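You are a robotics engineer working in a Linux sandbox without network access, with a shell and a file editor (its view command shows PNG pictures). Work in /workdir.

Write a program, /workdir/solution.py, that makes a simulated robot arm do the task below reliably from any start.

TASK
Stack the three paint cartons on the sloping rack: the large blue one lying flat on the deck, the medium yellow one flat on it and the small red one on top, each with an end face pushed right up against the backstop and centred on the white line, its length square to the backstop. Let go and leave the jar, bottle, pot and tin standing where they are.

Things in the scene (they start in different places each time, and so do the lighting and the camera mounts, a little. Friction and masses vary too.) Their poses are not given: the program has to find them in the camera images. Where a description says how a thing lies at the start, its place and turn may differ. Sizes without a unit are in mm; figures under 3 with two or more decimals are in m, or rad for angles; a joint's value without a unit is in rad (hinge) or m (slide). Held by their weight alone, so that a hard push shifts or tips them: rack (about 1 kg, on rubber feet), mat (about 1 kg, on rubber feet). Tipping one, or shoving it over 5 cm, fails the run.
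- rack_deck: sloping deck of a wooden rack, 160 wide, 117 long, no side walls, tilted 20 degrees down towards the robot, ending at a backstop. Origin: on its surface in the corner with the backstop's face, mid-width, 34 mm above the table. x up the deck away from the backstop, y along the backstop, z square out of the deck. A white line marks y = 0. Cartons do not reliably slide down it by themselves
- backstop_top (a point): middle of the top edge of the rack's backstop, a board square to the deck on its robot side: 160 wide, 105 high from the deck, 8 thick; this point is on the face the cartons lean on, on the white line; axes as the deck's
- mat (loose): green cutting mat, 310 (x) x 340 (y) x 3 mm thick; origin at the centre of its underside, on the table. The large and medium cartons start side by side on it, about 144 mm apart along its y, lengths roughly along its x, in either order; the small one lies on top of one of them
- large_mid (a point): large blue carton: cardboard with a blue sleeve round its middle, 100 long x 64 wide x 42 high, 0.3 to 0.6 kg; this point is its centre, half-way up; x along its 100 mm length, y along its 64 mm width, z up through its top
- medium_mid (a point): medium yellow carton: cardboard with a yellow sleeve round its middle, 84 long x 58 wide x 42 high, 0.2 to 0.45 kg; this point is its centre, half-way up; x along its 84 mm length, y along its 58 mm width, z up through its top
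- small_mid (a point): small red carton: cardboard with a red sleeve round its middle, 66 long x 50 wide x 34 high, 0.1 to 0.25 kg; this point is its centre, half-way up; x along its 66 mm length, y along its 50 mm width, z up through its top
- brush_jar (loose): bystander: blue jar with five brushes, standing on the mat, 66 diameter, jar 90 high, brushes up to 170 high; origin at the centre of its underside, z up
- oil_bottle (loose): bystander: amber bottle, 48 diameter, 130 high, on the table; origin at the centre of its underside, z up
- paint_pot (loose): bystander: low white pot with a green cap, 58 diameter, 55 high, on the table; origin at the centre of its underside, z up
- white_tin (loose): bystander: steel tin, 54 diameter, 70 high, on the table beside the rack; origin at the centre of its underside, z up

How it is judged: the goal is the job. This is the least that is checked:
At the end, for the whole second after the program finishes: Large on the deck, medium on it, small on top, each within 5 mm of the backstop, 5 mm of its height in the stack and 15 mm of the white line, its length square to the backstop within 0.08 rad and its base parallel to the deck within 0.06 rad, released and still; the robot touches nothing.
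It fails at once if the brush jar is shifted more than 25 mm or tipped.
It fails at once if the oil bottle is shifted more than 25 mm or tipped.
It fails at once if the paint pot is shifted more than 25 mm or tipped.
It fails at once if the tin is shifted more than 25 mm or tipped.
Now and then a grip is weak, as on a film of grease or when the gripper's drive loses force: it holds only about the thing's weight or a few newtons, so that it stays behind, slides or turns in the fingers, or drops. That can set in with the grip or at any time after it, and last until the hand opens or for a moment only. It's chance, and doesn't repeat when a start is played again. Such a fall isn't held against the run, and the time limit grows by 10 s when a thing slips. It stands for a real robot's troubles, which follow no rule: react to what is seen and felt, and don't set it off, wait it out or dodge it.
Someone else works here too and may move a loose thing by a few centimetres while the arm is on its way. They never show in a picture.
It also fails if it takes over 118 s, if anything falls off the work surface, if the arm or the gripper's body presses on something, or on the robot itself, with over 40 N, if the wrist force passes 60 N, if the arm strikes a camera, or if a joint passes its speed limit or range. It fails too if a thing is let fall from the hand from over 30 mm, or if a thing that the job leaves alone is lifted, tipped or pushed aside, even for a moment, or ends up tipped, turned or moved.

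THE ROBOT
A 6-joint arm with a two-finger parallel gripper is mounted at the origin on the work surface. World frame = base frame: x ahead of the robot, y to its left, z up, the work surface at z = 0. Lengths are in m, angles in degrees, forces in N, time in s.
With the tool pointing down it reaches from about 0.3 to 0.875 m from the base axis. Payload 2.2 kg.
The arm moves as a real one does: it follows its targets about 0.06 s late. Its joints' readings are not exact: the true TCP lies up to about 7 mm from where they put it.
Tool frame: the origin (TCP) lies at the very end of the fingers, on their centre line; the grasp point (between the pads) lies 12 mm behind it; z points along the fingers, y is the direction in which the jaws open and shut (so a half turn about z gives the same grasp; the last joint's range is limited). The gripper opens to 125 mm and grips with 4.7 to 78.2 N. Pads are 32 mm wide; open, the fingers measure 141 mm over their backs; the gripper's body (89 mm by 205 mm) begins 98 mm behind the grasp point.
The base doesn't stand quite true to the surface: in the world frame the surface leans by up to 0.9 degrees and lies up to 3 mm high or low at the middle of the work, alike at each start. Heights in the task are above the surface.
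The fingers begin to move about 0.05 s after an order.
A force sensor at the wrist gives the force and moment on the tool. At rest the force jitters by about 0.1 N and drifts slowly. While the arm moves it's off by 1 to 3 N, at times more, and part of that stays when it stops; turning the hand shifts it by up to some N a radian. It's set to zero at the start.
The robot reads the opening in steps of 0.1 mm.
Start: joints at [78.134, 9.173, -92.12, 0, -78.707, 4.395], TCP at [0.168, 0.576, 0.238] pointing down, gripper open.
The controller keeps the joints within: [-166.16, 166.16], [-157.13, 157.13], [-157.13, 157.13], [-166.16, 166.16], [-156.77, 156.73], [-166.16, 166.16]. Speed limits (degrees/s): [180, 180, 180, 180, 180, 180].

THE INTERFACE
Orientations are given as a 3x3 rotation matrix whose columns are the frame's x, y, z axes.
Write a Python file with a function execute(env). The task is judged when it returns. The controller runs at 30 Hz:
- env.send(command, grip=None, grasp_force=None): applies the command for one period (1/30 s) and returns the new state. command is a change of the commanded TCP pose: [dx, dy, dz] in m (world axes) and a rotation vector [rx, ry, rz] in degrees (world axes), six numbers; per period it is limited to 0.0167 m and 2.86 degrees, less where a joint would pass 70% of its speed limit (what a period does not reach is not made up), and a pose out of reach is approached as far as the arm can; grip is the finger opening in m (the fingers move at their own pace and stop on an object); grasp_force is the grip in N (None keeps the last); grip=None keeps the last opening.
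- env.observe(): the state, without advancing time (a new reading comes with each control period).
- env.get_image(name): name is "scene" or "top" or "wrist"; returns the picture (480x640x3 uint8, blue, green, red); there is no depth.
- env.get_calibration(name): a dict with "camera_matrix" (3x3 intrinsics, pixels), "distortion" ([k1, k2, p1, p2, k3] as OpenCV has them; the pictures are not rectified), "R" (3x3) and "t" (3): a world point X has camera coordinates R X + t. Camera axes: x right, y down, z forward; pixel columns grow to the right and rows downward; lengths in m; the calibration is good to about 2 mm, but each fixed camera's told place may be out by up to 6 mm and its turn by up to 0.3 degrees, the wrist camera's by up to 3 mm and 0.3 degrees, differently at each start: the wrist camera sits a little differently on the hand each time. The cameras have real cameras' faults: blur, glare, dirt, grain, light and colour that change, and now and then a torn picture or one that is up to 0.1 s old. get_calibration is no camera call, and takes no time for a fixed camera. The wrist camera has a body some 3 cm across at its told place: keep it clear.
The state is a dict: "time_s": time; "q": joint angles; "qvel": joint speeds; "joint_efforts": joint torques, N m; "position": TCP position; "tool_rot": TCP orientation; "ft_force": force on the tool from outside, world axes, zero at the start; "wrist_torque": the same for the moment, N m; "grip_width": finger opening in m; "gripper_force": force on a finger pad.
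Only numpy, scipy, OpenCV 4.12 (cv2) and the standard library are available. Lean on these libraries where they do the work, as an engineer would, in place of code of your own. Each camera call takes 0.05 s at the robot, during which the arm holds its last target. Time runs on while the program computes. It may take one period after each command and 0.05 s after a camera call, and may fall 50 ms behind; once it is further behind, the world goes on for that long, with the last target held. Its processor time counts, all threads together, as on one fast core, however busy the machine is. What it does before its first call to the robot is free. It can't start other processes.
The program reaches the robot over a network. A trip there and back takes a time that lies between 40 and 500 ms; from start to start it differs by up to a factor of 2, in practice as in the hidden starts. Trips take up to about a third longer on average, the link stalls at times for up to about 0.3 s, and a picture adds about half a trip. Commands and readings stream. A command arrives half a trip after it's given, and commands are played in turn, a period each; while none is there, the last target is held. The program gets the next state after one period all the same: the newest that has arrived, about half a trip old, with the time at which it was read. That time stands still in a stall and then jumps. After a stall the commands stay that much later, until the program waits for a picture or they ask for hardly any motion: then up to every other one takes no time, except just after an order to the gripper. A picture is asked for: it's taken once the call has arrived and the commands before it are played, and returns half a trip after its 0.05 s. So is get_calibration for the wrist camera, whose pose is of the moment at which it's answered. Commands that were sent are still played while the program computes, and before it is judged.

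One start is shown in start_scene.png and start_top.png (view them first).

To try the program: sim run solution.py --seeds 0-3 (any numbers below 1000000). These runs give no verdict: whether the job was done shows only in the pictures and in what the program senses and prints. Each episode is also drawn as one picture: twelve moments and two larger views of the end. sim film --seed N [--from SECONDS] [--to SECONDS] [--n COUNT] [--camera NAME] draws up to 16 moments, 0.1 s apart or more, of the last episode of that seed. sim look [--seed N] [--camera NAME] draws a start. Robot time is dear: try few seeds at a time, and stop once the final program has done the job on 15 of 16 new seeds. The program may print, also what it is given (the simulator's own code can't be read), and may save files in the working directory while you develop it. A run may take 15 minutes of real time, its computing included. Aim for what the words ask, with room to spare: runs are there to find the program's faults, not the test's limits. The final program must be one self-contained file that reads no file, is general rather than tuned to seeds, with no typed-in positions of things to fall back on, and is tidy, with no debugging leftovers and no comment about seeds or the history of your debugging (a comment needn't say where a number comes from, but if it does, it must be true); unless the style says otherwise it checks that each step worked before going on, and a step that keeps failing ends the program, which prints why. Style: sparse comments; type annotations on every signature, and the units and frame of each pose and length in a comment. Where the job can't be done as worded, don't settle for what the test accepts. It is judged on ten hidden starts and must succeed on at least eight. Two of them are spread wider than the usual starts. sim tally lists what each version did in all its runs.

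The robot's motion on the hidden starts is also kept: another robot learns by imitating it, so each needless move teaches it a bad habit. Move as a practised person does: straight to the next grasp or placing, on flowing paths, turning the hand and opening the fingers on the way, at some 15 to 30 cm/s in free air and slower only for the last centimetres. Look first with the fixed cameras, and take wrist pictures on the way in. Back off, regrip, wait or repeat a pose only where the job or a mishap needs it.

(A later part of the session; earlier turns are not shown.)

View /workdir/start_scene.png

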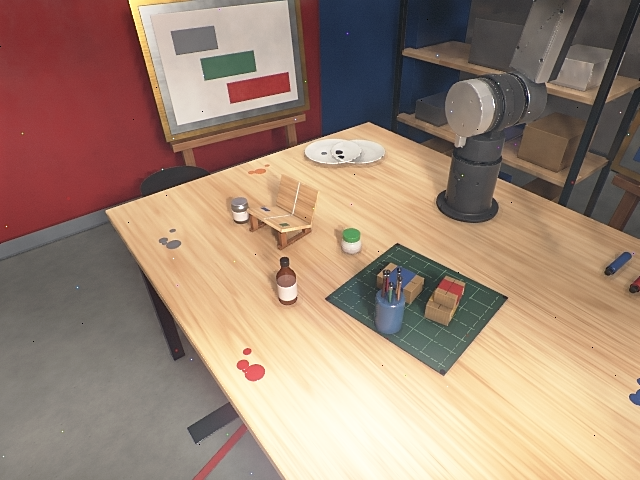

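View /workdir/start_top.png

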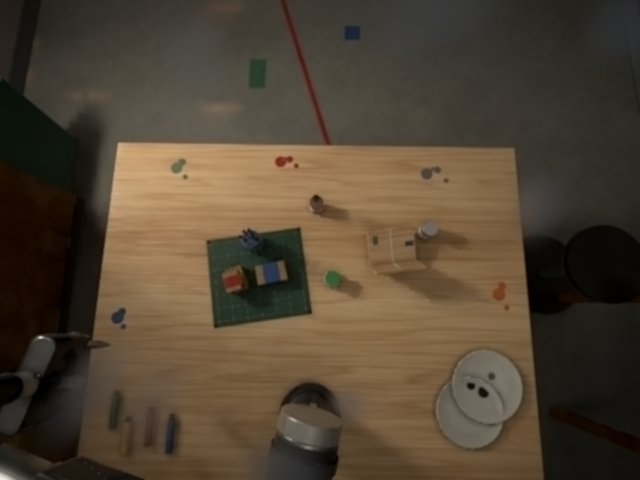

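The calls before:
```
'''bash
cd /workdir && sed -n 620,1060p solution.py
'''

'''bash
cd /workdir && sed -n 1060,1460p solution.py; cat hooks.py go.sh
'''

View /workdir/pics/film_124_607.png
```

```text
        waiting = list(CARTONS)[len(self.stacked()):]
        if not waiting:
            return None
        name = next((other for other in waiting[1:] if self.on_rack(other)), waiting[0])
        for other in sorted(waiting, key=lambda other: self.poses[other][2, 3]):
            if self.covers(other, name):
                name = other
        return name

    def in_view(self, name: str, view: View) -> float:
        """The share of a thing's outline that a view should show."""
        return contour(MODELS[name].edges, self.poses[name], view, self.blockers(name)).share

    def match(self, name: str, view: View, stages: Iterable[tuple[list[Array], int, Array]],
              possible: Callable[[Array], bool], credit: float = 0.0) -> Array | None:
        """A thing's world pose from ever wider stages of (guesses, search steps, spread), or None.

        credit is added to the first stage's support, where touch has already spoken for it.
        """
        model, blockers = MODELS[name], self.blockers(name)
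        best, found = PLAUSIBLE, None
        for guesses, steps, doubt in stages:
            lead = 0.0 if found is None else 0.08  # a wilder explanation must be clearly better
            for _, guess in search(model, guesses, [view], blockers, 0.003, steps)[:min(1 + len(guesses) // 8, 10)]:
                quality, pose = fit(model, guess, view, blockers, doubt)
                if quality + credit > best + lead and possible(pose):
                    best, found, lead = quality + credit, pose, 0.0
            if best - credit > (SURE if steps > 1 else CERTAIN):
                break
            credit = 0.0
        return found

    def can_rest(self, name: str, pose: Array) -> bool:
        """Whether a carton at this world pose lies flat on the table or has something to lean on."""
        underside = pose[2, 3] - half_height(name, pose) - self.table
        skin = Solid(pose, CARTONS[name] / 2).skin()
        if name in self.fallen and any(solid.distance(pose[:3, 3]) < 0.005 for solid in self.blockers(name)):
            return False
        if abs(underside) < 0.02 and np.abs(pose[2, :3]).max() > np.cos(5 * DEG):
            return True
        return underside > -0.012 and min(solid.distance(skin).min() for solid in self.blockers(name)) < 0.014

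    def track_rack(self, view: View, thorough: bool) -> bool:
        """Find the rack near where it was or (if thorough) further off."""
        old = self.poses["rack"]
        doubt = spread(8, 2 if self.rack_measured else 6, 0.15, 4)
        stages = [([old], 1, spread(3, 1.2, 0.1, 0.25))] if self.rack_measured else []
        stages.append((spun(old, -3, 4, 3), 5, doubt))
        if thorough:
            stages.append((spun(old, -21, 22, 3), 20, doubt))
        pose = self.match("rack", view, stages, lambda pose: abs(pose[2, 3] - DECK_ORIGIN_HEIGHT) < 0.025)
        if pose is None:
            return False
        self.move_rack(pose)
        self.rack_measured |= thorough
        return True

    def move_rack(self, pose: Array) -> None:
        """Give the rack a new world pose; the stack goes with it."""
        for name in self.stacked():
            self.poses[name] = pose @ np.linalg.inv(self.poses["rack"]) @ self.poses[name]
        self.poses["rack"] = pose

    def track_carton(self, name: str, view: View, thorough: bool) -> bool:
        """Find a carton near where it was, else shifted, else (if thorough) lying anyhow."""
        def stages() -> Iterator[tuple[list[Array], int, Array]]:
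            last = self.poses[name]
            if name in self.fallen and not self.on_rack(name):
                flat = levelled(last)
                drop = flat[2, 3] - half_height(name, flat) - self.table - self.padding(flat[:3, 3])
                for layer in sorted((0.0, CARTONS["large"][2]), key=lambda layer: abs(layer - drop)):
                    guess = make_pose((layer - drop) * Z) @ flat
                    yield twirled(guess, range(-90, 90, 10)), 20, resting_spread(flat, 1.0)
            doubt = resting_spread(last, 10.0 if name in self.fallen else 0.2)
            yield [last], 0, doubt
            yield twirled(last, (-6, 0, 6)), 6, doubt
            yield twirled(last, range(-90, 90, 10)), 20, doubt
            if not thorough:
                return
            rests = [rest for _, rest in (RESTS[0], RESTS[1], RESTS[3])]
            for rest, layer in (*product(rests, [0.0]), (rests[0], CARTONS["large"][2])):
                places = spots(MODELS[name], [view], self.table + layer + half_height(name, rest))[:3]
                yield ([make_pose(place) @ attitude for place in places for attitude in spun(rest, -90, 90, 10)],
                       7, resting_spread(rest, 1.0))
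            yield [self.poses["rack"] @ make_pose((0.01, side, 0)) @ attitude for side in (-0.04, 0.04)
                   for attitude in twirled(seat(name), range(-90, 90, 10))], 14, spread(8, 8, 5, 8)
            leaning = [make_pose(rotvec=lean * DEG * axis) @ rest
                       for rest in rests for axis in (X, Y) for lean in (-30, -10, 10, 30)]
            yield [make_pose(place) @ attitude for height in (0.04, 0.08, 0.12)
                   for place in spots(MODELS[name], [view], height)[:2] for lean in leaning
                   for attitude in spun(lean, -90, 90, 15)], 5, spread(12, 20, 15, 15)

        def possible(pose: Array) -> bool:
            model, blockers = MODELS[name], self.blockers(name)
            outline, distance = contour(model.edges, pose, view, blockers), separation(pose, self.poses[name])[0]
            if (name in self.fallen or distance > 0.06) and sleeve_tint(outline, view, model.paint) < 0.2:
                return False
            surprising = name in self.fallen and distance > 0.025
            return (self.can_rest(name, pose) and outline.share > (0.6 if surprising else 0.4)
                    and (distance < 0.06 or support(model, pose, view, blockers) > SURE))

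        pose = self.match(name, view, stages(), possible, 0.14 * (name in self.stacked()))
        if pose is None:
            return False
        if separation(pose, self.last_upright[name])[0] < 0.025 and pose[2, 2] > 0.99:
            self.fallen.discard(name)  # it only stayed behind
        if name not in self.fallen:
            self.last_upright[name] = pose
        self.poses[name] = self.right_way_up(name, pose, view)
        self.lost.discard(name)
        underside = pose[2, 3] - half_height(name, pose) - self.padding(pose[:3, 3])
        underside -= sum(CARTONS[other][2] for other in CARTONS if self.covers(name, other))
        if abs(underside) < 0.014:
            self.table = underside
        return True

    def track_held(self, name: str, view: View, jaws: Array) -> bool:
        """Find the carton in the hand, where it can only have slid, or swung about the jaws' axis (world)."""
        expected = self.poses[name]
        axis = jaws @ expected[:3, :3]
        swung = [make_pose(-sag * Z) @ expected @ make_pose(rotvec=pitch * DEG * axis)
                 for pitch in range(-84, 85, 12) for sag in (0.0, 0.012, 0.024)]
        swing = np.r_[0, 0, 0, DEG * np.abs(axis)]
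        firm, loose = spread(4, 4, 0.2, 0.4) + 0.4 * swing, spread(6, 10, 0.5, 0.5) + 10 * swing
        pose = self.match(name, view, [([expected], 0, firm), ([expected], 2, firm + 3 * swing), (swung, 8, loose)],
                          lambda pose: abs((pose[:3, 3] - expected[:3, 3]) @ jaws) < 0.006, 0.06)
        if pose is not None:
            self.poses[name] = self.right_way_up(name, pose, view)
        return pose is not None

    def right_way_up(self, name: str, pose: Array, view: View) -> Array:
        """The pose, turned over if the carton has had a fall and its seam says so."""
        if name not in self.fallen:
            return pose
        edges, blockers, over = seam(CARTONS[name]), self.blockers(name), pose @ RESTS[-1][1]
        for this, other in ((pose, over), (over, pose)):
            facing = unit(view.eye - transform(this, edges[0, POINT] * Z)) @ this[:3, 2]
            outline = contour(edges, this, view, blockers)
            if facing > 0.25 and outline.share > 0.5:
                return this if shows_line(outline, view) else other
        return pose

    def track_surroundings(self, views: Sequence[View]) -> None:
        """Follow the bystanders and the mat; a long way only on clear evidence that someone has moved them."""
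        for name in (*BYSTANDERS, "mat"):
            model, blockers, last = MODELS[name], self.blockers(name), self.poses[name]
            showing = [view for view in views if self.in_view(name, view) > 0.25]
            if not showing:
                continue
            needed = 0.3
            for steps in (2, 15):
                rough = search(model, [last], showing, blockers, 0.004, steps)[0][1]
                score, pose = search(model, [rough], showing, blockers, 0.003, 1)[0]
                share = max(contour(model.edges, pose, view, blockers).share for view in showing)
                centre = transform(pose, 0.03 * Z)
                vacant = name == "mat" or all(solid.distance(centre) > 0.022 for solid in blockers)
                same_ground = name == "jar" or self.padding(centre) == self.padding(last[:3, 3])
                if score > needed and share > 0.33 and vacant and same_ground:
                    self.poses[name] = pose
                needed = max(0.5, 1.4 * score)

    def padding(self, point: Array) -> float:
        """Thickness (m) of what covers the table under a world point."""
        return float(MAT_SIZE[2] * (outside_mat(self.poses["mat"], point) < 0))


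# ---------------------------------------------------------------- the arm

PERIOD = 1 / 30
TRAVEL_SPEED, LIFT_SPEED, TOUCH_SPEED = 0.27, 0.16, 0.006  # m/s
TURN_SPEED = 75 * DEG  # rad/s
MAX_OPENING = 0.125  # m
# Firm enough to carry each carton, yet light enough that it slides in the fingers if it jams.
GRIP_FORCES = {"large": 23.0, "medium": 21.0, "small": 18.0}
HAND_DOWN = make_pose(rotvec=np.pi * X)


def hand_solids(hand: Array, opening: float) -> list[Solid]:
    """Fingers and body of the gripper at a tool pose and finger opening (m)."""
    fingers = [box(hand, (-0.016, side * opening / 2, -0.110), (0.016, side * (opening / 2 + 0.008), 0))
               for side in (-1, 1)]
    return [*fingers, box(hand, (-0.0445, -0.1025, -0.150), (0.0445, 0.1025, -0.110))]


def reachable(hand: Array) -> bool:
    """Whether the arm gets to a tool pose (world) well inside its joint ranges and clear of singularities."""
    shoulder, upper_arm, forearm, wrist, offset = 0.340, 0.404, 0.544, 0.393, 0.046  # m
    centre = hand[:3, 3] - wrist * hand[:3, 2] - shoulder * Z
    radius, span = np.linalg.norm(centre[:2]), np.linalg.norm(centre)
    if radius < 0.17 or not 0.24 < span < 0.92:
        return False
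    slew = np.arctan2(centre[1], centre[0]) + np.arcsin(offset / radius)
    pitch = np.arctan2(radius, centre[2]) + np.arccos((forearm**2 + span**2 - upper_arm**2) / (2 * forearm * span))
    bend = Rotation.from_euler("ZY", (slew, pitch)).inv() * Rotation.from_matrix((hand @ HALF_TURN)[:3, :3])
    roll, flex, twist = np.abs(bend.as_euler("ZYZ", degrees=True))
    return roll < 100 and 14 < flex < 140 and twist < 155


def to_coordinates(hand: Array) -> Array:
    """A tool pose as world position (m), tilt about world x and y, and the yaw (rad) the last joint can take."""
    axis = np.cross(-Z, hand[:3, 2])
    tilt = unit(axis) * np.arctan2(np.linalg.norm(axis), -hand[2, 2])
    bearing = np.arctan2(hand[1, 3], hand[0, 3])
    yaw = bearing + heading(make_pose(rotvec=-bearing * Z) @ make_pose(rotvec=-tilt) @ hand)
    return np.r_[hand[:3, 3], tilt[:2], yaw]


def from_coordinates(values: Array) -> Array:
    return make_pose(values[:3], (*values[3:5], 0)) @ make_pose(rotvec=values[5] * Z) @ HAND_DOWN


def glide(waypoints: Sequence[Array], speeds: Sequence[float]) -> Array:
    """One tool pose (world) a period along waypoints, at a speed (m/s) for each leg, with rounded corners."""
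    knots = np.array([to_coordinates(pose) for pose in waypoints])
    legs = np.diff(knots, axis=0)
    turns = np.linalg.norm(legs[:, 3:] * (1.8, 1.8, 1), axis=1)  # tilting asks more of the joints than yawing
    spans = np.maximum(np.linalg.norm(legs[:, :3], axis=1) / speeds, turns / TURN_SPEED)
    times = np.r_[0, np.cumsum(spans + 1e-6)]
    window = np.hanning(15) / np.hanning(15).sum()
    ticks = np.arange(2 - len(window), times[-1] / PERIOD + len(window) - 1) * PERIOD
    track = np.array([np.convolve(np.interp(ticks, times, column), window, "valid") for column in knots.T]).T
    return np.array([from_coordinates(values) for values in track])


class Arm:
    """Streams tool poses (world) to the robot while watching its force and its grip."""

    def __init__(self, env: Any) -> None:
        self.env = env
        self.lens = env.get_calibration("wrist")
        self.state = env.observe()
        self.target = self.pose  # tool pose last sent, world
        self.mount = np.linalg.inv(self.pose) @ camera_pose(self.lens)  # wrist camera, tool frame
        self.opening = MAX_OPENING  # m, as ordered
        self.grip_force = min(GRIP_FORCES.values())
        self.held_width: float | None = None  # m
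        self.last_felt = self.target[:3, 3]  # m, world: the TCP before the fingers ran empty
        self.free_force = np.zeros(3)  # N, world axes: the reading just before a touch

    @property
    def pose(self) -> Array:
        pose = make_pose(self.state["position"])
        pose[:3, :3] = self.state["tool_rot"]
        return pose

    @property
    def force(self) -> Array:
        """Outside force on the tool, N, world axes."""
        return np.array(self.state["ft_force"])

    @property
    def dropped(self) -> bool:
        return self.held_width is not None and self.state["grip_width"] < self.held_width - 0.008

    def hull(self, opening: float) -> Array:
        """Points (m, tool frame) on the gripper, the camera and the wrist at a finger opening (m)."""
        solids = [*hand_solids(np.eye(4), opening), Solid(self.mount, np.full(3, 0.02))]
        wrist = box(np.eye(4), (-0.045, -0.05, -0.44), (0.045, 0.05, -0.17))
        return np.vstack([*(solid.skin() for solid in solids), wrist.skin(0.035)])

    def step(self, pose: Array) -> None:
        turn = Rotation.from_matrix(pose[:3, :3] @ self.target[:3, :3].T).as_rotvec(degrees=True)
        self.state = self.env.send(np.r_[pose[:3, 3] - self.target[:3, 3], turn], self.opening, self.grip_force)
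        self.target = pose
        if not self.dropped:
            self.last_felt = np.array(self.state["position"])

    def hold(self, periods: int) -> None:
        for _ in range(periods):
            self.step(self.target)

    def follow(self, path: Array, limit: float = 16.0, opening: float | None = None) -> bool:
        """Run a path, going to an opening (m) on the way; backs off and is False if the force changes by limit."""
        rest = self.force
        changes = deque([np.zeros(3)] * 4, 4)  # averaged, as a stall of the link jolts the arm
        for index, pose in enumerate(path):
            if opening is not None and index >= len(path) // 2:
                self.opening = opening
            stamp = self.state["time_s"]
            self.step(pose)
            if self.state["time_s"] > stamp:
                changes.append(self.force - rest)
            if np.linalg.norm(np.mean(changes, axis=0)) > limit:
                self.retrace(path[:index + 1])
                return False
            if self.dropped:
                self.brake(path[index:])
                raise Mishap("the carton slipped out of the fingers")
        return True

    def retrace(self, path: Array) -> None:
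        """Go back along the path sent so far, to just before where the arm was last reported."""
        reported = np.linalg.norm(path[:, :3, 3] - self.state["position"], axis=1).argmin()
        for pose in path[max(reported - 4, 0):][::-1]:
            self.step(pose)
        self.hold(10)

    def move(self, path: Array, opening: float | None = None) -> None:
        if not self.follow(path, opening=opening):
            raise Mishap("the hand met something on its way")

    def brake(self, path: Array) -> None:
        """Come to a smooth stop along what is left of a path, undoing any descent that is still on its way."""
        track = np.array([to_coordinates(pose) for pose in path[:5]])
        rise = np.clip(self.state["position"][2] - track[0, 2], 0.0, 0.05)
        for progress, lift in zip(np.cumsum(np.linspace(0.85, 0.1, 6)), np.linspace(rise / 6, rise, 6)):
            values = np.array([np.interp(progress, range(len(track)), row) for row in track.T])
            values[2] = max(values[2], track[0, 2] + lift)
            self.step(from_coordinates(values))

    def touch(self, direction: Array, reach: float, threshold: float, wall: Array | None = None) -> float | None:
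        """Creep along a world direction until it resists, and rest there; the travel (m), or None at reach (m).

        wall is the direction (world) of the touch before, if that surface is to be followed.
        """
        start, travel = self.target, 0.0
        forces, stamps, pushes = [], [], []
        while travel < reach:
            forces.append(self.force)
            stamps.append(self.state["time_s"])
            if wall is None:
                self.free_force = np.median(forces[:8], axis=0)
            resistance = self.free_force - self.force
            leaning = 0.0 if wall is None else max(resistance @ wall, 0.0)
            pushes.append(resistance @ direction - leaning)  # less the friction on the wall
            reported = (self.state["position"] - start[:3, 3]) @ direction
            if len(pushes) > 7 and min(pushes[-2:]) > threshold:
                contact = float(np.clip(reported, travel - 0.005, travel))
                for back in np.linspace(travel, contact - 0.0002, 4)[1:]:
                    self.step(make_pose(back * direction) @ start)
                return contact
            if len(stamps) < 3 or stamps[-1] > stamps[-3]:  # never advance blind while the link stalls
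                ahead = travel - max(reported, 0.0)
                travel += TOUCH_SPEED * PERIOD * (1.0 if ahead < 0.0028 else 0.4)
                if wall is not None and leaning < 0.6 and travel < 0.012:
                    start = make_pose(0.5 * TOUCH_SPEED * PERIOD * wall) @ start
            self.step(make_pose(travel * direction) @ start)
            if self.dropped:
                raise Mishap("the carton slipped out of the fingers")
        return None

    def close(self, width: float, force: float) -> bool:
        """Close the fingers; whether they then hold something of this width (m)."""
        self.opening, self.grip_force = 0.0, force
        widths = []
        for _ in range(60):
            self.step(self.target)
            widths.append(self.state["grip_width"])
            if len(widths) > 3 and widths[-1] < width + 0.004 and np.ptp(widths[-3:]) < 0.0004:
                break
        if abs(widths[-1] - width) < 0.004:
            self.held_width = width
        return self.held_width is not None

    def open(self, opening: float) -> None:
        self.held_width, self.opening = None, min(opening, MAX_OPENING)
        for _ in range(45):
            self.step(self.target)
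            if self.state["grip_width"] > self.opening - 0.018:
                return
        raise GiveUp("the fingers do not open")

    def wrist_view(self) -> View:
        self.hold(3)  # the arm lags its targets and a picture can be stale
        image = self.env.get_image("wrist")
        self.state = self.env.observe()
        self.target = self.pose
        fingers = [Solid(pose, half + 0.002) for pose, half, _ in hand_solids(self.pose, self.state["grip_width"])[:2]]
        camera = self.pose @ self.mount
        body = box(camera, (-0.1, 0.0148, 0.049), (0.1, 0.1, 0.05))  # fills the bottom of the picture
        return View(image, self.lens, camera, [*fingers, body])

    def fixed_views(self) -> list[View]:
        lenses = {name: self.env.get_calibration(name) for name in ("top", "scene")}
        hand = hand_solids(self.pose, self.state["grip_width"])
        return [View(self.env.get_image(name), lens, camera_pose(lens), hand) for name, lens in lenses.items()]


# ---------------------------------------------------------------- planning

NEAR_CLEARANCE, TRAVEL_CLEARANCE = 0.006, 0.022  # m, at a grasp or placing and in free air
HOVER = 0.065  # m back along the tool axis from a grasp, where its wrist picture is taken
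REGRASP_COST = 3.0  # of having to set a carton down on its way, on the scale of grasps()
MAX_TILT = 62 * DEG  # of the tool from straight down


class Grasp(NamedTuple):
    tool: Array  # tool pose in the carton's frame
    width: float  # m between the pads
    opening: float  # m, on the way in


def gaps(hands: Array, hull: Array, obstacles: Sequence[Solid]) -> Array:
    """Clearance (m) from each obstacle of hull points (tool frame) at each tool pose (world)."""
    points = hull @ hands[:, :3, :3].transpose(0, 2, 1) + hands[:, None, :3, 3]
    result = np.ones((len(obstacles), len(hands)))
    for row, solid in zip(result, obstacles):
        close = solid.distance(points[:, ::11]).min(axis=1) < 0.08
        row[close] = solid.distance(points[close]).min(axis=1)
    return result


def backed(hand: Array, distance: float) -> Array:
    """A tool pose drawn back (m) along its own axis."""
    return hand @ make_pose(-distance * Z)


def access(hand: Array, hull: Array, obstacles: Sequence[Solid]) -> float:
    """Least clearance (m) on the straight way in to a tool pose (world)."""
    return float(gaps(np.array([backed(hand, back) for back in (0, HOVER / 2, HOVER)]), hull, obstacles).min())


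def route(start: Array, leave: Array, arrival: Sequence[Array], speeds: Sequence[float], hull: Array,
          obstacles: Sequence[Solid]) -> Array:
    """A short clear path that sets off along `leave` (m, world) and ends through the arrival poses at speeds (m/s)."""
    lifted = make_pose(leave) @ start
    first, last = to_coordinates(lifted), to_coordinates(arrival[0])
    sideways = unit(np.cross(Z, last[:3] - first[:3]))
    detours = sorted(product(np.arange(0, 0.17, 0.02), (0, -0.04, 0.04, -0.08, 0.08)),
                     key=lambda detour: detour[0] + 0.8 * abs(detour[1]))
    best, chosen = -np.inf, None
    for rise, swerve in detours:
        middle = []
        for share in (0.2, 0.8):
            via = first + share * (last - first)
            via[:3] += swerve * sideways
            via[2] = max(via[2], min(first[2], last[2]) + rise)
            middle.append(from_coordinates(via))
        path = glide([start, lifted, *middle, *arrival], [LIFT_SPEED, *[TRAVEL_SPEED] * 3, *speeds])
        checked = path[np.r_[0:len(path):2, -1]]
        room = gaps(checked, hull, obstacles)
        wanted = np.full_like(room, TRAVEL_CLEARANCE)
        for end, free in ((0, lifted), (-1, arrival[0])):  # the ends are close to things by design
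            beyond = np.linalg.norm(checked[:, :3, 3] - path[end, :3, 3], axis=1) - separation(path[end], free)[0]
            wanted = np.minimum(wanted, room[:, [end]].clip(None, 0.012) - 0.003 + 0.3 * (beyond - 0.01).clip(0))
        margin = (room - wanted).min()
        if margin > best + 0.002:
            best, chosen = margin, path
        if margin >= 0:
            return path
    if best < -TRAVEL_CLEARANCE:
```

```text
    if best < -TRAVEL_CLEARANCE:
        raise Mishap("there is no clear way for the hand")
    return chosen


@cache
def grasps(name: str) -> list[tuple[float, Array, float]]:
    """The ways to hold a carton: how awkward each is, its tool pose (carton frame) and its width (m)."""
    size, options = CARTONS[name], []
    for (jaws, first), flip, pitch in product(((Y, 0 * X), (X, Z), (Z, X)), (np.eye(4), HALF_TURN),
                                              range(-180, 180, 15)):
        centred = make_pose(rotvec=np.pi / 2 * first) @ make_pose(rotvec=pitch * DEG * Y) @ HAND_DOWN @ flip
        if jaws is Y and abs(pitch) <= 15:
            for shift in (0.0, -0.012, 0.012):
                tool = make_pose(shift * X) @ backed(centred, 0.013 - size[2] / 2)
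                options.append((abs(pitch) / 25 + 35 * abs(shift), tool, size[1]))
            continue
        cost = REGRASP_COST + min(REGRASP_COST * turns + 1.5 * tilt(rest @ centred) ** 4
                                  for turns, rest in RESTS if tilt(rest @ centred) < MAX_TILT)
        options.append((cost, backed(centred, 0.018 - size[2] / 2), size @ jaws))
        shallow = np.min(size / 2 / (np.abs(centred[:3, 2]) + 1e-6)) - 0.018
        if shallow > 0.005:
            options.append((cost + 1, backed(centred, shallow), size @ jaws))
    return options


def tilt(hand: Array) -> float:
    """Angle (rad) of the tool axis from straight down."""
    return float(np.arccos(np.clip(-hand[2, 2], -1, 1)))


# ---------------------------------------------------------------- the job

RELEASE_GAP = 0.024  # m by which the fingers open to let go
MAX_MISHAPS, MAX_PICKS = 10, 8  # in all; for one carton


class Job:
    """Looks, picks and places until the stack stands."""

    def __init__(self, env: Any) -> None:
        self.arm = Arm(env)
        self.scene = self.first_look()
        self.held: str | None = None
        self.grip = np.eye(4)  # tool pose in the held carton's frame
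        self.leave = np.zeros(3)  # m, world: the way out from where the hand is
        self.just_seen: set[str] = set()
        self.from_rack = False
        self.picks = dict.fromkeys(CARTONS, 0)

    def first_look(self) -> Scene:
        for _ in range(3):
            try:
                return Scene(survey(self.arm.fixed_views()))
            except Mishap as mishap:
                print(f"Looking again: {mishap}.")
        raise GiveUp("the fixed cameras do not show the whole scene")

    def run(self) -> None:
        mishaps = 0
        while True:
            try:
                if self.arm.dropped:
                    self.note_drop()
                elif self.held:
                    self.deliver(self.held)
                elif self.scene.lost:
                    self.seek(min(self.scene.lost))
                elif name := self.scene.next_carton():
                    self.pick(name)
                else:
                    return
            except Mishap as mishap:
                mishaps += 1
                print(f"At {self.arm.state['time_s']:.1f} s {mishap}.")
                if mishaps >= MAX_MISHAPS:
                    raise GiveUp(f"too many steps failed, the last because {mishap}") from mishap

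    def hull(self, opening: float) -> Array:
        """Points (m, tool frame) on the hand at an opening (m), and on what it holds."""
        if not self.held:
            return self.arm.hull(opening)
        return np.vstack([self.arm.hull(opening), Solid(np.linalg.inv(self.grip), CARTONS[self.held] / 2).skin()])

    def path_to(self, arrival: Sequence[Array], speeds: Sequence[float] = (), opening: float | None = None) -> Array:
        """A clear path from here through the arrival poses (world) at speeds (m/s), also for a new opening (m)."""
        hull = self.hull(self.arm.held_width or self.arm.opening)
        if opening:
            hull = np.vstack([hull, *(finger.skin() for finger in hand_solids(np.eye(4), opening)[:2])])
        path = route(self.arm.target, self.leave, arrival, speeds, hull, self.scene.obstacles(self.held))
        self.leave, self.just_seen = np.zeros(3), set()
        return path

    def look(self, wanted: str | None = None) -> bool:
        """Update the scene from a wrist picture, retaken if it is spoilt; whether it shows the wanted thing."""
        scene = self.scene
        for attempt in range(3):
            view, self.just_seen, missing = self.arm.wrist_view(), set(), set()
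            if self.arm.dropped:
                raise Mishap("the carton slipped out of the fingers")
            if self.held:
                scene.poses[self.held] = self.arm.pose @ np.linalg.inv(self.grip)
                if scene.track_held(self.held, view, self.arm.pose[:3, 1]):
                    self.grip = np.linalg.inv(scene.poses[self.held]) @ self.arm.pose
                    self.just_seen.add(self.held)
            at_rack = wanted == "rack" or wanted in CARTONS and scene.on_rack(wanted)
            if (at_rack or scene.in_view("rack", view) > 0.4) and scene.track_rack(view, at_rack):
                self.just_seen.add("rack")
            buried = scene.stacked()[:-1] if at_rack and "rack" in self.just_seen else scene.stacked()
            for name in sorted(CARTONS.keys() - {self.held}, key=lambda name: -scene.poses[name][2, 3]):
                share = 0.0 if name in buried else scene.in_view(name, view)
                if name == wanted or share > 0.5:
                    if scene.track_carton(name, view, name == wanted and name in scene.lost):
                        self.just_seen.add(name)
                    elif share > 0.75 and name in scene.stacked():
                        missing.add(name)
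            scene.track_surroundings([view])
            found = wanted is None or wanted in self.just_seen
            if found and not missing or wanted in scene.lost:
                break
        scene.lose(*missing)
        return found

    def seating(self, name: str, grip: Array, clearance: float = 0.001) -> Array | None:
        """The tool pose (world) that seats a carton held with this grip, if the hand keeps a clearance (m)."""
        if abs(grip[1, 1]) < 0.95 or tilt(grip) > 25 * DEG:
            return None
        rack, hull = self.scene.poses["rack"], self.arm.hull(CARTONS[name][1] + RELEASE_GAP)
        for flip in (np.eye(4), HALF_TURN):
            hand = rack @ seat(name) @ flip @ grip
            if hand[:3, 0] @ rack[:3, 0] > 0 and access(hand, hull, solids_of("rack", rack)) > clearance:
                return hand if tilt(grip) < 5 * DEG or reachable(hand) else None
        return None

    def choose_grasp(self, name: str, reluctance: float) -> Grasp:
        """The handiest grasp with room for the hand, or else the roomiest; reluctance is the cost of a rad of yaw."""
        carton, obstacles = self.scene.poses[name], self.scene.obstacles(name)
        now, then = to_coordinates(self.arm.target)[5], heading(self.scene.poses["rack"])
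        options = []
        for cost, tool, width in grasps(name):
            hand = carton @ tool
            if tilt(hand) < MAX_TILT:
                yaw = to_coordinates(hand)[5]
                if cost < REGRASP_COST and self.seating(name, tool, 0.0045) is None:
                    cost += REGRASP_COST
                cost += tilt(hand) ** 2 + reluctance * abs(yaw - now) + 0.2 * abs(yaw - then)
                options.append((cost, tool, width))
        best, chosen = -np.inf, None
        for cost, tool, width in sorted(options, key=lambda option: option[0]):
            if NEAR_CLEARANCE - 0.002 * cost <= best:
                break
            if not reachable(carton @ tool):
                continue
            for slack in (0.040, 0.028, 0.018):
                opening = min(width + slack, MAX_OPENING)
                room = min(access(carton @ tool, self.arm.hull(opening), obstacles), NEAR_CLEARANCE)
                if room > 0 and room - 0.002 * cost > best:
                    best, chosen = room - 0.002 * cost, Grasp(tool, width, opening)
        if chosen is None:
            self.scene.lost.add(name)
            self.scene.berth /= 2
            raise Mishap(f"there is no room to grasp the {name} carton")
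        return chosen

    def pick(self, name: str) -> None:
        scene, arm = self.scene, self.arm
        grasp = self.choose_grasp(name, 0.1)
        self.picks[name] += 1
        if self.picks[name] > MAX_PICKS:
            raise GiveUp(f"the {name} carton is still not stacked after {MAX_PICKS} tries")
        hover = backed(scene.poses[name] @ grasp.tool, HOVER)
        distance, angle = separation(hover, arm.target)
        if name not in self.just_seen or distance > 0.08 or angle > 25 * DEG:
            arm.move(self.path_to([hover], opening=grasp.opening), grasp.opening)
            if not self.look(name):
                scene.lose(name)
                raise Mishap(f"the {name} carton is not where it was")
            if scene.next_carton() != name:
                return
            grasp = self.choose_grasp(name, 0.6)
        hand = scene.poses[name] @ grasp.tool
        arm.opening = grasp.opening
        clear = np.abs(grasp.tool[:3, 2]) @ CARTONS[name] / 2 + 0.022  # m back, with the fingertips off the carton
        arrived = arm.follow(self.path_to([backed(hand, clear), hand], [0.08]), limit=8.0)
        self.leave = -clear * hand[:3, 2]
        if not arrived:
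            raise Mishap(f"the fingers met something on the way to the {name} carton")
        if not arm.close(grasp.width, GRIP_FORCES[name]):
            arm.open(grasp.opening)
            scene.lose(name)
            raise Mishap(f"the fingers did not close on the {name} carton")
        self.held, self.grip, self.leave = name, grasp.tool, 0.03 * Z
        self.from_rack = scene.on_rack(name)
        if self.from_rack:
            self.leave = scene.poses["rack"][:3, :3] @ (0.008, 0, 0.025)

    def deliver(self, name: str) -> None:
        """Take the held carton to the stack if it can go there now, else set it down out of the way."""
        if self.can_stack(name):
            self.arm.move(self.path_to([self.rack_viewpoint(name)]))
            if not self.look("rack"):
                self.recheck_rack()
            if self.can_stack(name):
                self.stack(name)
                return
        self.park(name)

    def recheck_rack(self) -> None:
        """The wrist camera missed the rack: have the fixed cameras say whether it is somewhere else."""
        scene = self.scene
        for score, pose in rack_candidates(self.arm.fixed_views(), scene.poses["mat"])[:1]:
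            distance = separation(pose, scene.poses["rack"])[0]
            if distance > 0.02 and score > (0.2 if distance < 0.1 else 0.33):
                scene.move_rack(pose)
                scene.rack_measured = False
                raise Mishap("the rack is not where it was")

    def can_stack(self, name: str) -> bool:
        scene, level = self.scene, list(CARTONS).index(name)
        return (len(scene.stacked()) >= level and self.seating(name, self.grip) is not None
                and not any(scene.on_rack(other) for other in list(CARTONS)[level + 1:]))

    def rack_viewpoint(self, name: str) -> Array:
        """A tool pose (world) on the way in from which the camera sees the rack past the held carton."""
        rack, hand = self.scene.poses["rack"], self.seating(name, self.grip)
        side = transform(np.linalg.inv(rack), self.arm.target[:3, 3])[1]
        side = 0.0 if self.from_rack and self.scene.rack_measured else np.copysign(0.125, side)
        hull, obstacles = self.hull(CARTONS[name][1]), self.scene.obstacles(name)
        for height in np.arange(0.035, 0.2, 0.015):
            viewpoint = make_pose(rack[:3, :3] @ (0.02, side, 0.0) + height * Z) @ hand
            if gaps(viewpoint[None], hull, obstacles).min() > 0.02:
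                break
        return viewpoint

    def stack(self, name: str) -> None:
        """Bring the carton just short of its seat, feel for the backstop, feel for the stack, and let go."""
        scene, arm = self.scene, self.arm
        hand, axes = self.seating(name, self.grip), scene.poses["rack"][:3, :3]
        measured = {name, "rack"} <= self.just_seen
        offsets = np.array([(0.020, 0, 0.024), (0.012, 0, 0.015), (0.005, 0, 0.0065)])  # m, rack frame
        if not measured:
            offsets += (0.008, 0, 0.006)
        short, way_in = offsets[-1], [make_pose(axes @ offset) @ hand for offset in offsets]
        smooth = arm.follow(self.path_to(way_in, [0.06, 0.035]), limit=7.0)
        self.leave = axes @ (0.01, 0, 0.03)
        if separation(arm.target, way_in[-1])[0] > 0.017:
            raise Mishap(f"the {name} carton met something over the rack")
        hanging = arm.force
        for _ in range(3):
            inwards = arm.touch(-axes[:, 0], 0.014 if measured else 0.028, 1.5)
            if (arm.force - hanging) @ axes[:, 2] < 2.5:
                break
            smooth = False  # what it felt was the underside dragging
            arm.follow(glide([arm.target, make_pose(axes @ (0.003, 0, 0.006)) @ arm.target], [0.035]), limit=np.inf)
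            arm.hold(6)
        downwards = arm.touch(-axes[:, 2], 0.030, 2.0, wall=-axes[:, 0])
        if downwards is None:
            raise Mishap(f"nothing was felt under the {name} carton")
        self.let_go(name)
        as_planned = smooth and measured and all(travel is not None and abs(travel - planned) < 0.005
                                                 for travel, planned in ((inwards, short[0]), (downwards, short[2])))
        if inwards is not None and not scene.rack_measured:
            scene.move_rack(make_pose((short[0] - inwards) * axes[:, 0]) @ scene.poses["rack"])
        scene.poses[name] = scene.poses["rack"] @ seat(name)
        scene.fallen.discard(name)
        scene.berth = BERTH
        if not as_planned or scene.next_carton() is None:
            self.inspect(name)

    def inspect(self, name: str) -> None:
        """Draw back from the stack and see how its top carton lies."""
        self.arm.move(self.path_to([backed(make_pose(self.leave) @ self.arm.target, 0.03)]))
        if not self.look(name):
            self.scene.lose(name)
        if name not in self.scene.stacked():
            raise Mishap(f"the {name} carton does not lie as it should")
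        gap, side, _, yaw, _ = self.scene.seat_error(name)
        print(f"The {name} carton is seen {1000 * gap:.1f} mm from the backstop, "
              f"{1000 * side:.1f} mm off the line and {yaw:.3f} rad off square.")

    def let_go(self, name: str) -> None:
        self.scene.poses[name] = self.arm.target @ np.linalg.inv(self.grip)
        self.arm.open(self.arm.held_width + RELEASE_GAP)
        self.held = None
        self.leave = -(np.abs(self.grip[:3, 2]) @ CARTONS[name] / 2 + 0.03) * self.arm.target[:3, 2]

    def parking(self, name: str) -> Array:
        """The tool pose (world) that sets the held carton down nearby, as upright as the grip allows."""
        scene, here = self.scene, (self.arm.target @ np.linalg.inv(self.grip))[:3, 3]
        rack, half = scene.poses["rack"], CARTONS[name] / 2
        obstacles = scene.obstacles(name)
        reserved = [Solid(pose, size + 0.02, radius + 0.02) for pose, size, radius in scene.blockers(name)]
        reserved.append(box(rack, (-0.1, -0.18, -0.1), (0.16, 0.18, 0.1)))
        reserved += [Solid(scene.poses[other], np.array([0.028, CARTONS[other][1] / 2 + 0.04, 0.1]))
                     for other in CARTONS if other != name]  # room for the fingers
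        line = np.arange(-30, 31) * 0.01
        places = np.stack(np.meshgrid(line, line, [0.0]), axis=-1).reshape(-1, 3) + (*here[:2], 0.03)
        reach = np.linalg.norm(places[:, :2], axis=1)
        places = places[(reach > 0.35) & (reach < 0.72) & (places[:, 0] > 0.28)]
        places = places[np.argsort(apart(places, here) + 0.3 * apart(places, rack[:3, 3]))]

        now, options = to_coordinates(self.arm.target)[5], []
        for turns, rest in RESTS:
            for attitude in spun(turned(rest, now), 0, 360, 15):
                hand = make_pose(here) @ attitude @ self.grip
                if tilt(hand) < MAX_TILT:
                    yaw, askew = abs(to_coordinates(hand)[5] - now), attitude[:3, 0] @ rack[:3, 1]
                    options.append((REGRASP_COST * turns + 0.3 * yaw + 0.4 * askew ** 2, attitude))
        hull = self.arm.hull(min(self.arm.held_width + 0.04, MAX_OPENING))
        for _, attitude in sorted(options, key=lambda option: option[0]):
            footprint = places[:, None] + np.unique((Solid(attitude, half).skin(0.05) * (1, 1, 0)).round(4), axis=0)
            off_mat = outside_mat(scene.poses["mat"], footprint)
            level = (off_mat.min(axis=1) > 0.008) | (off_mat.max(axis=1) < 0.0)
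            free = np.all([solid.distance(footprint).min(axis=1) > 0 for solid in reserved], axis=0)
            for place in places[level & free][:400:4]:
                hand = self.set_down(name, attitude, place)
                regrasp = make_pose((*place[:2], hand[2, 3]), heading(attitude) * Z) @ HAND_DOWN
                if reachable(hand) and all(access(pose, hull, obstacles) > 0.008 for pose in (hand, regrasp)):
                    return hand
        raise Mishap(f"there is no room to set the {name} carton down")

    def set_down(self, name: str, attitude: Array, place: Array) -> Array:
        """The tool pose (world) with the held carton resting in an attitude at a place (m, world) on the table."""
        height = self.scene.table + self.scene.padding(place) + half_height(name, attitude)
        return make_pose((*place[:2], height)) @ attitude @ self.grip

    def park(self, name: str) -> None:
        arm, planned = self.arm, self.grip
        hand = self.parking(name)
        arm.move(self.path_to([make_pose(0.03 * Z) @ hand]))
        self.look()
        if separation(planned, self.grip)[1] > 25 * DEG:
            hand = self.parking(name)
        else:
            hand = hand @ np.linalg.inv(planned) @ self.grip
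        arm.follow(self.path_to([make_pose(height * Z) @ hand for height in (0.024, 0.015, 0.006)], [0.06, 0.035]),
                   limit=7.0)
        self.leave = 0.03 * Z
        if arm.touch(-Z, 0.045, 2.0) is None:
            raise Mishap(f"nothing was felt under the {name} carton")
        self.let_go(name)

    def note_drop(self) -> None:
        """Open the empty fingers, after rising if they lack the room."""
        arm, hull, obstacles = self.arm, self.arm.hull(MAX_OPENING), self.scene.obstacles(None)
        self.scene.lose(self.held)
        if apart(arm.last_felt, self.scene.last_upright[self.held][:3, 3]) < 0.035:
            self.scene.lost.remove(self.held)  # it probably stayed behind, so go straight back for it
        self.held = arm.held_width = None
        obstacles = [solid for solid in obstacles if solid.distance(arm.target[:3, 3]) > 0]
        for rise in np.arange(0.0, 0.2, 0.025):
            hand = make_pose(rise * Z) @ arm.target
            if hand[2, 3] > self.scene.table + 0.06 and gaps(hand[None], hull, obstacles).min() > NEAR_CLEARANCE:
                break
        if rise:
            arm.follow(glide([arm.target, hand], [LIFT_SPEED]), limit=np.inf)
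        arm.open(MAX_OPENING)

    def seek(self, name: str) -> None:
        """Find a lost carton: under the hand if possible, else where the fixed cameras suggest."""
        scene, arm = self.scene, self.arm
        if self.leave.any():
            arm.move(self.path_to([backed(make_pose(self.leave) @ arm.target, 0.04)]))
        if self.look(name):
            return
        views, model, found = arm.fixed_views(), MODELS[name], []
        scene.track_surroundings(views)
        attitudes = [attitude for index in (0, 1, 3) for attitude in spun(RESTS[index][1], -90, 90, 20)]
        for height in (0.025, 0.09):
            found += candidates(model, views, attitudes, spots(model, views, height)[:6], scene.blockers(name))
        visited: list[Array] = []
        for _, pose in sorted(found, key=lambda entry: -entry[0]):
            place = pose[:3, 3]
            above = make_pose((*place[:2], 0.19), np.arctan2(place[1], place[0]) * Z) @ HAND_DOWN
            if len(visited) < 2 and reachable(above) and all(apart(place, other) > 0.08 for other in visited):
                visited.append(place)
                scene.poses[name] = pose
                arm.move(self.path_to([above]), MAX_OPENING)
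                if self.look(name):
                    return
        raise Mishap(f"the {name} carton is nowhere to be seen")


def execute(env: Any) -> None:
    cv2.setNumThreads(1)
    try:
        Job(env).run()
        print("The three cartons are stacked.")
    except GiveUp as reason:
        print(f"Stopped: {reason}.")

# ---- dev hooks
import pickle, time, os, traceback
np.set_printoptions(precision=1,suppress=True,linewidth=200)
_J={};_shots=[];_log=[]
def _t(): return '%5.1f'%_J['env'].observe()['time_s']
def _d(a,b):
    return str((b[:3,3]-a[:3,3])*1e3)+str(Rotation.from_matrix(a[:3,:3].T@b[:3,:3]).as_rotvec(degrees=True))
_fit=fit;_q=[]
def fit(*a):
    r=_fit(*a);_q.append(r[0]);return r
_match=Scene.match
def match(self,name,*a):
    _q.clear();old=self.poses[name];r=_match(self,name,*a)
    print('      ',name,'q',' '.join('%.2f'%x for x in _q[:4]),'max %.2f n%d'%(max(_q),len(_q)),None if r is None else _d(old,r));return r
Scene.match=match
_ts=Scene.track_surroundings
def ts(self,v):
    o=dict(self.poses);_ts(self,v)
    for k in o:
        if separation(o[k],self.poses[k])[0]>.014: print('       MOVED',k,_d(o[k],self.poses[k]))
Scene.track_surroundings=ts
_wv=Arm.wrist_view
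def wv(self):
    v=_wv(self);j=_J['job'];_shots.append(dict(im=_J['im'],lens=self.lens,pose=v.pose,hand=[tuple(s) for s in v.hand],t=self.state['time_s'],before=dict(j.scene.poses),held=j.held,grip=j.grip,tool=self.pose,lost=set(j.scene.lost)));_J['c']=time.process_time();return v
Arm.wrist_view=wv
_look=Job.look
def look(self,w=None):
    print(_t(),'look',w);r=_look(self,w);_shots[-1]['after']=dict(self.scene.poses)
    print('       cpu %.2f'%(time.process_time()-_J['c']),*['SEAT %s %s'%(n,self.scene.seat_error(n)*[1e3,1e3,1e3,57.3,57.3]) for n in self.just_seen if n in CARTONS and n!=self.held and self.scene.on_rack(n)]);return r
Job.look=look
_touch=Arm.touch
def touch(self,d,*a,**k):
    r=_touch(self,d,*a,**k);print(_t(),'touch',r and round(r*1e3,1));return r
Arm.touch=touch
_fo=Arm.follow
def fo(self,*a,**k):
    r=_fo(self,*a,**k)
    if not r: print(_t(),'BUMP')
    return r
Arm.follow=fo
_cl=Arm.close
def cl(self,*w):
    r=_cl(self,*w);g=_J['g'];print(_t(),'close',r,g.tool[:3,3]*1e3,'pitch %.0f open %.0f'%(tilt(g.tool)/DEG,g.opening*1e3),self.state['q']);return r
Arm.close=cl
_cg=Job.choose_grasp
def cg(self,*a):
    _J['g']=_cg(self,*a);return _J['g']
Job.choose_grasp=cg
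_run=Job.run
def run(self):
    _J['job']=self;print(_t(),'survey',{k:(int(p[0,3]*1e3),int(p[1,3]*1e3),round(heading(p)/DEG)) for k,p in self.scene.poses.items()});_run(self)
Job.run=run
class _Env:
    def __init__(s,e): s.e=e
    def __getattr__(s,k): return getattr(s.e,k)
    def get_image(s,n):
        _J['im']=s.e.get_image(n)
        if n!='wrist': _J.setdefault('fixed',[]).append((n,_J['im'],s.e.get_calibration(n)))
        return _J['im']
    def send(s,c,g=None,f=None):
        if 'inject' in globals(): g,f=inject(g,f)
        st=s.e.send(c,g,f);_log.append((c,g,st));return st
_ex=execute
def execute(env):
    _J['env']=env;key='%05d'%(int(abs(env.get_calibration('top')['t'][1])*1e8)%100000);_J['key']=int(key);print('KEY',key)
    try: _ex(_Env(env))
    except Exception: print(traceback.format_exc())
    finally: pickle.dump((_shots,_log,_J.get('fixed')),open(f'd/r{key}.pkl','wb'))
#!/bin/bash
cat solution.py hooks.py $2 > dev.py; sim run dev.py --seeds $1 | tee -a all.log > last.log
```

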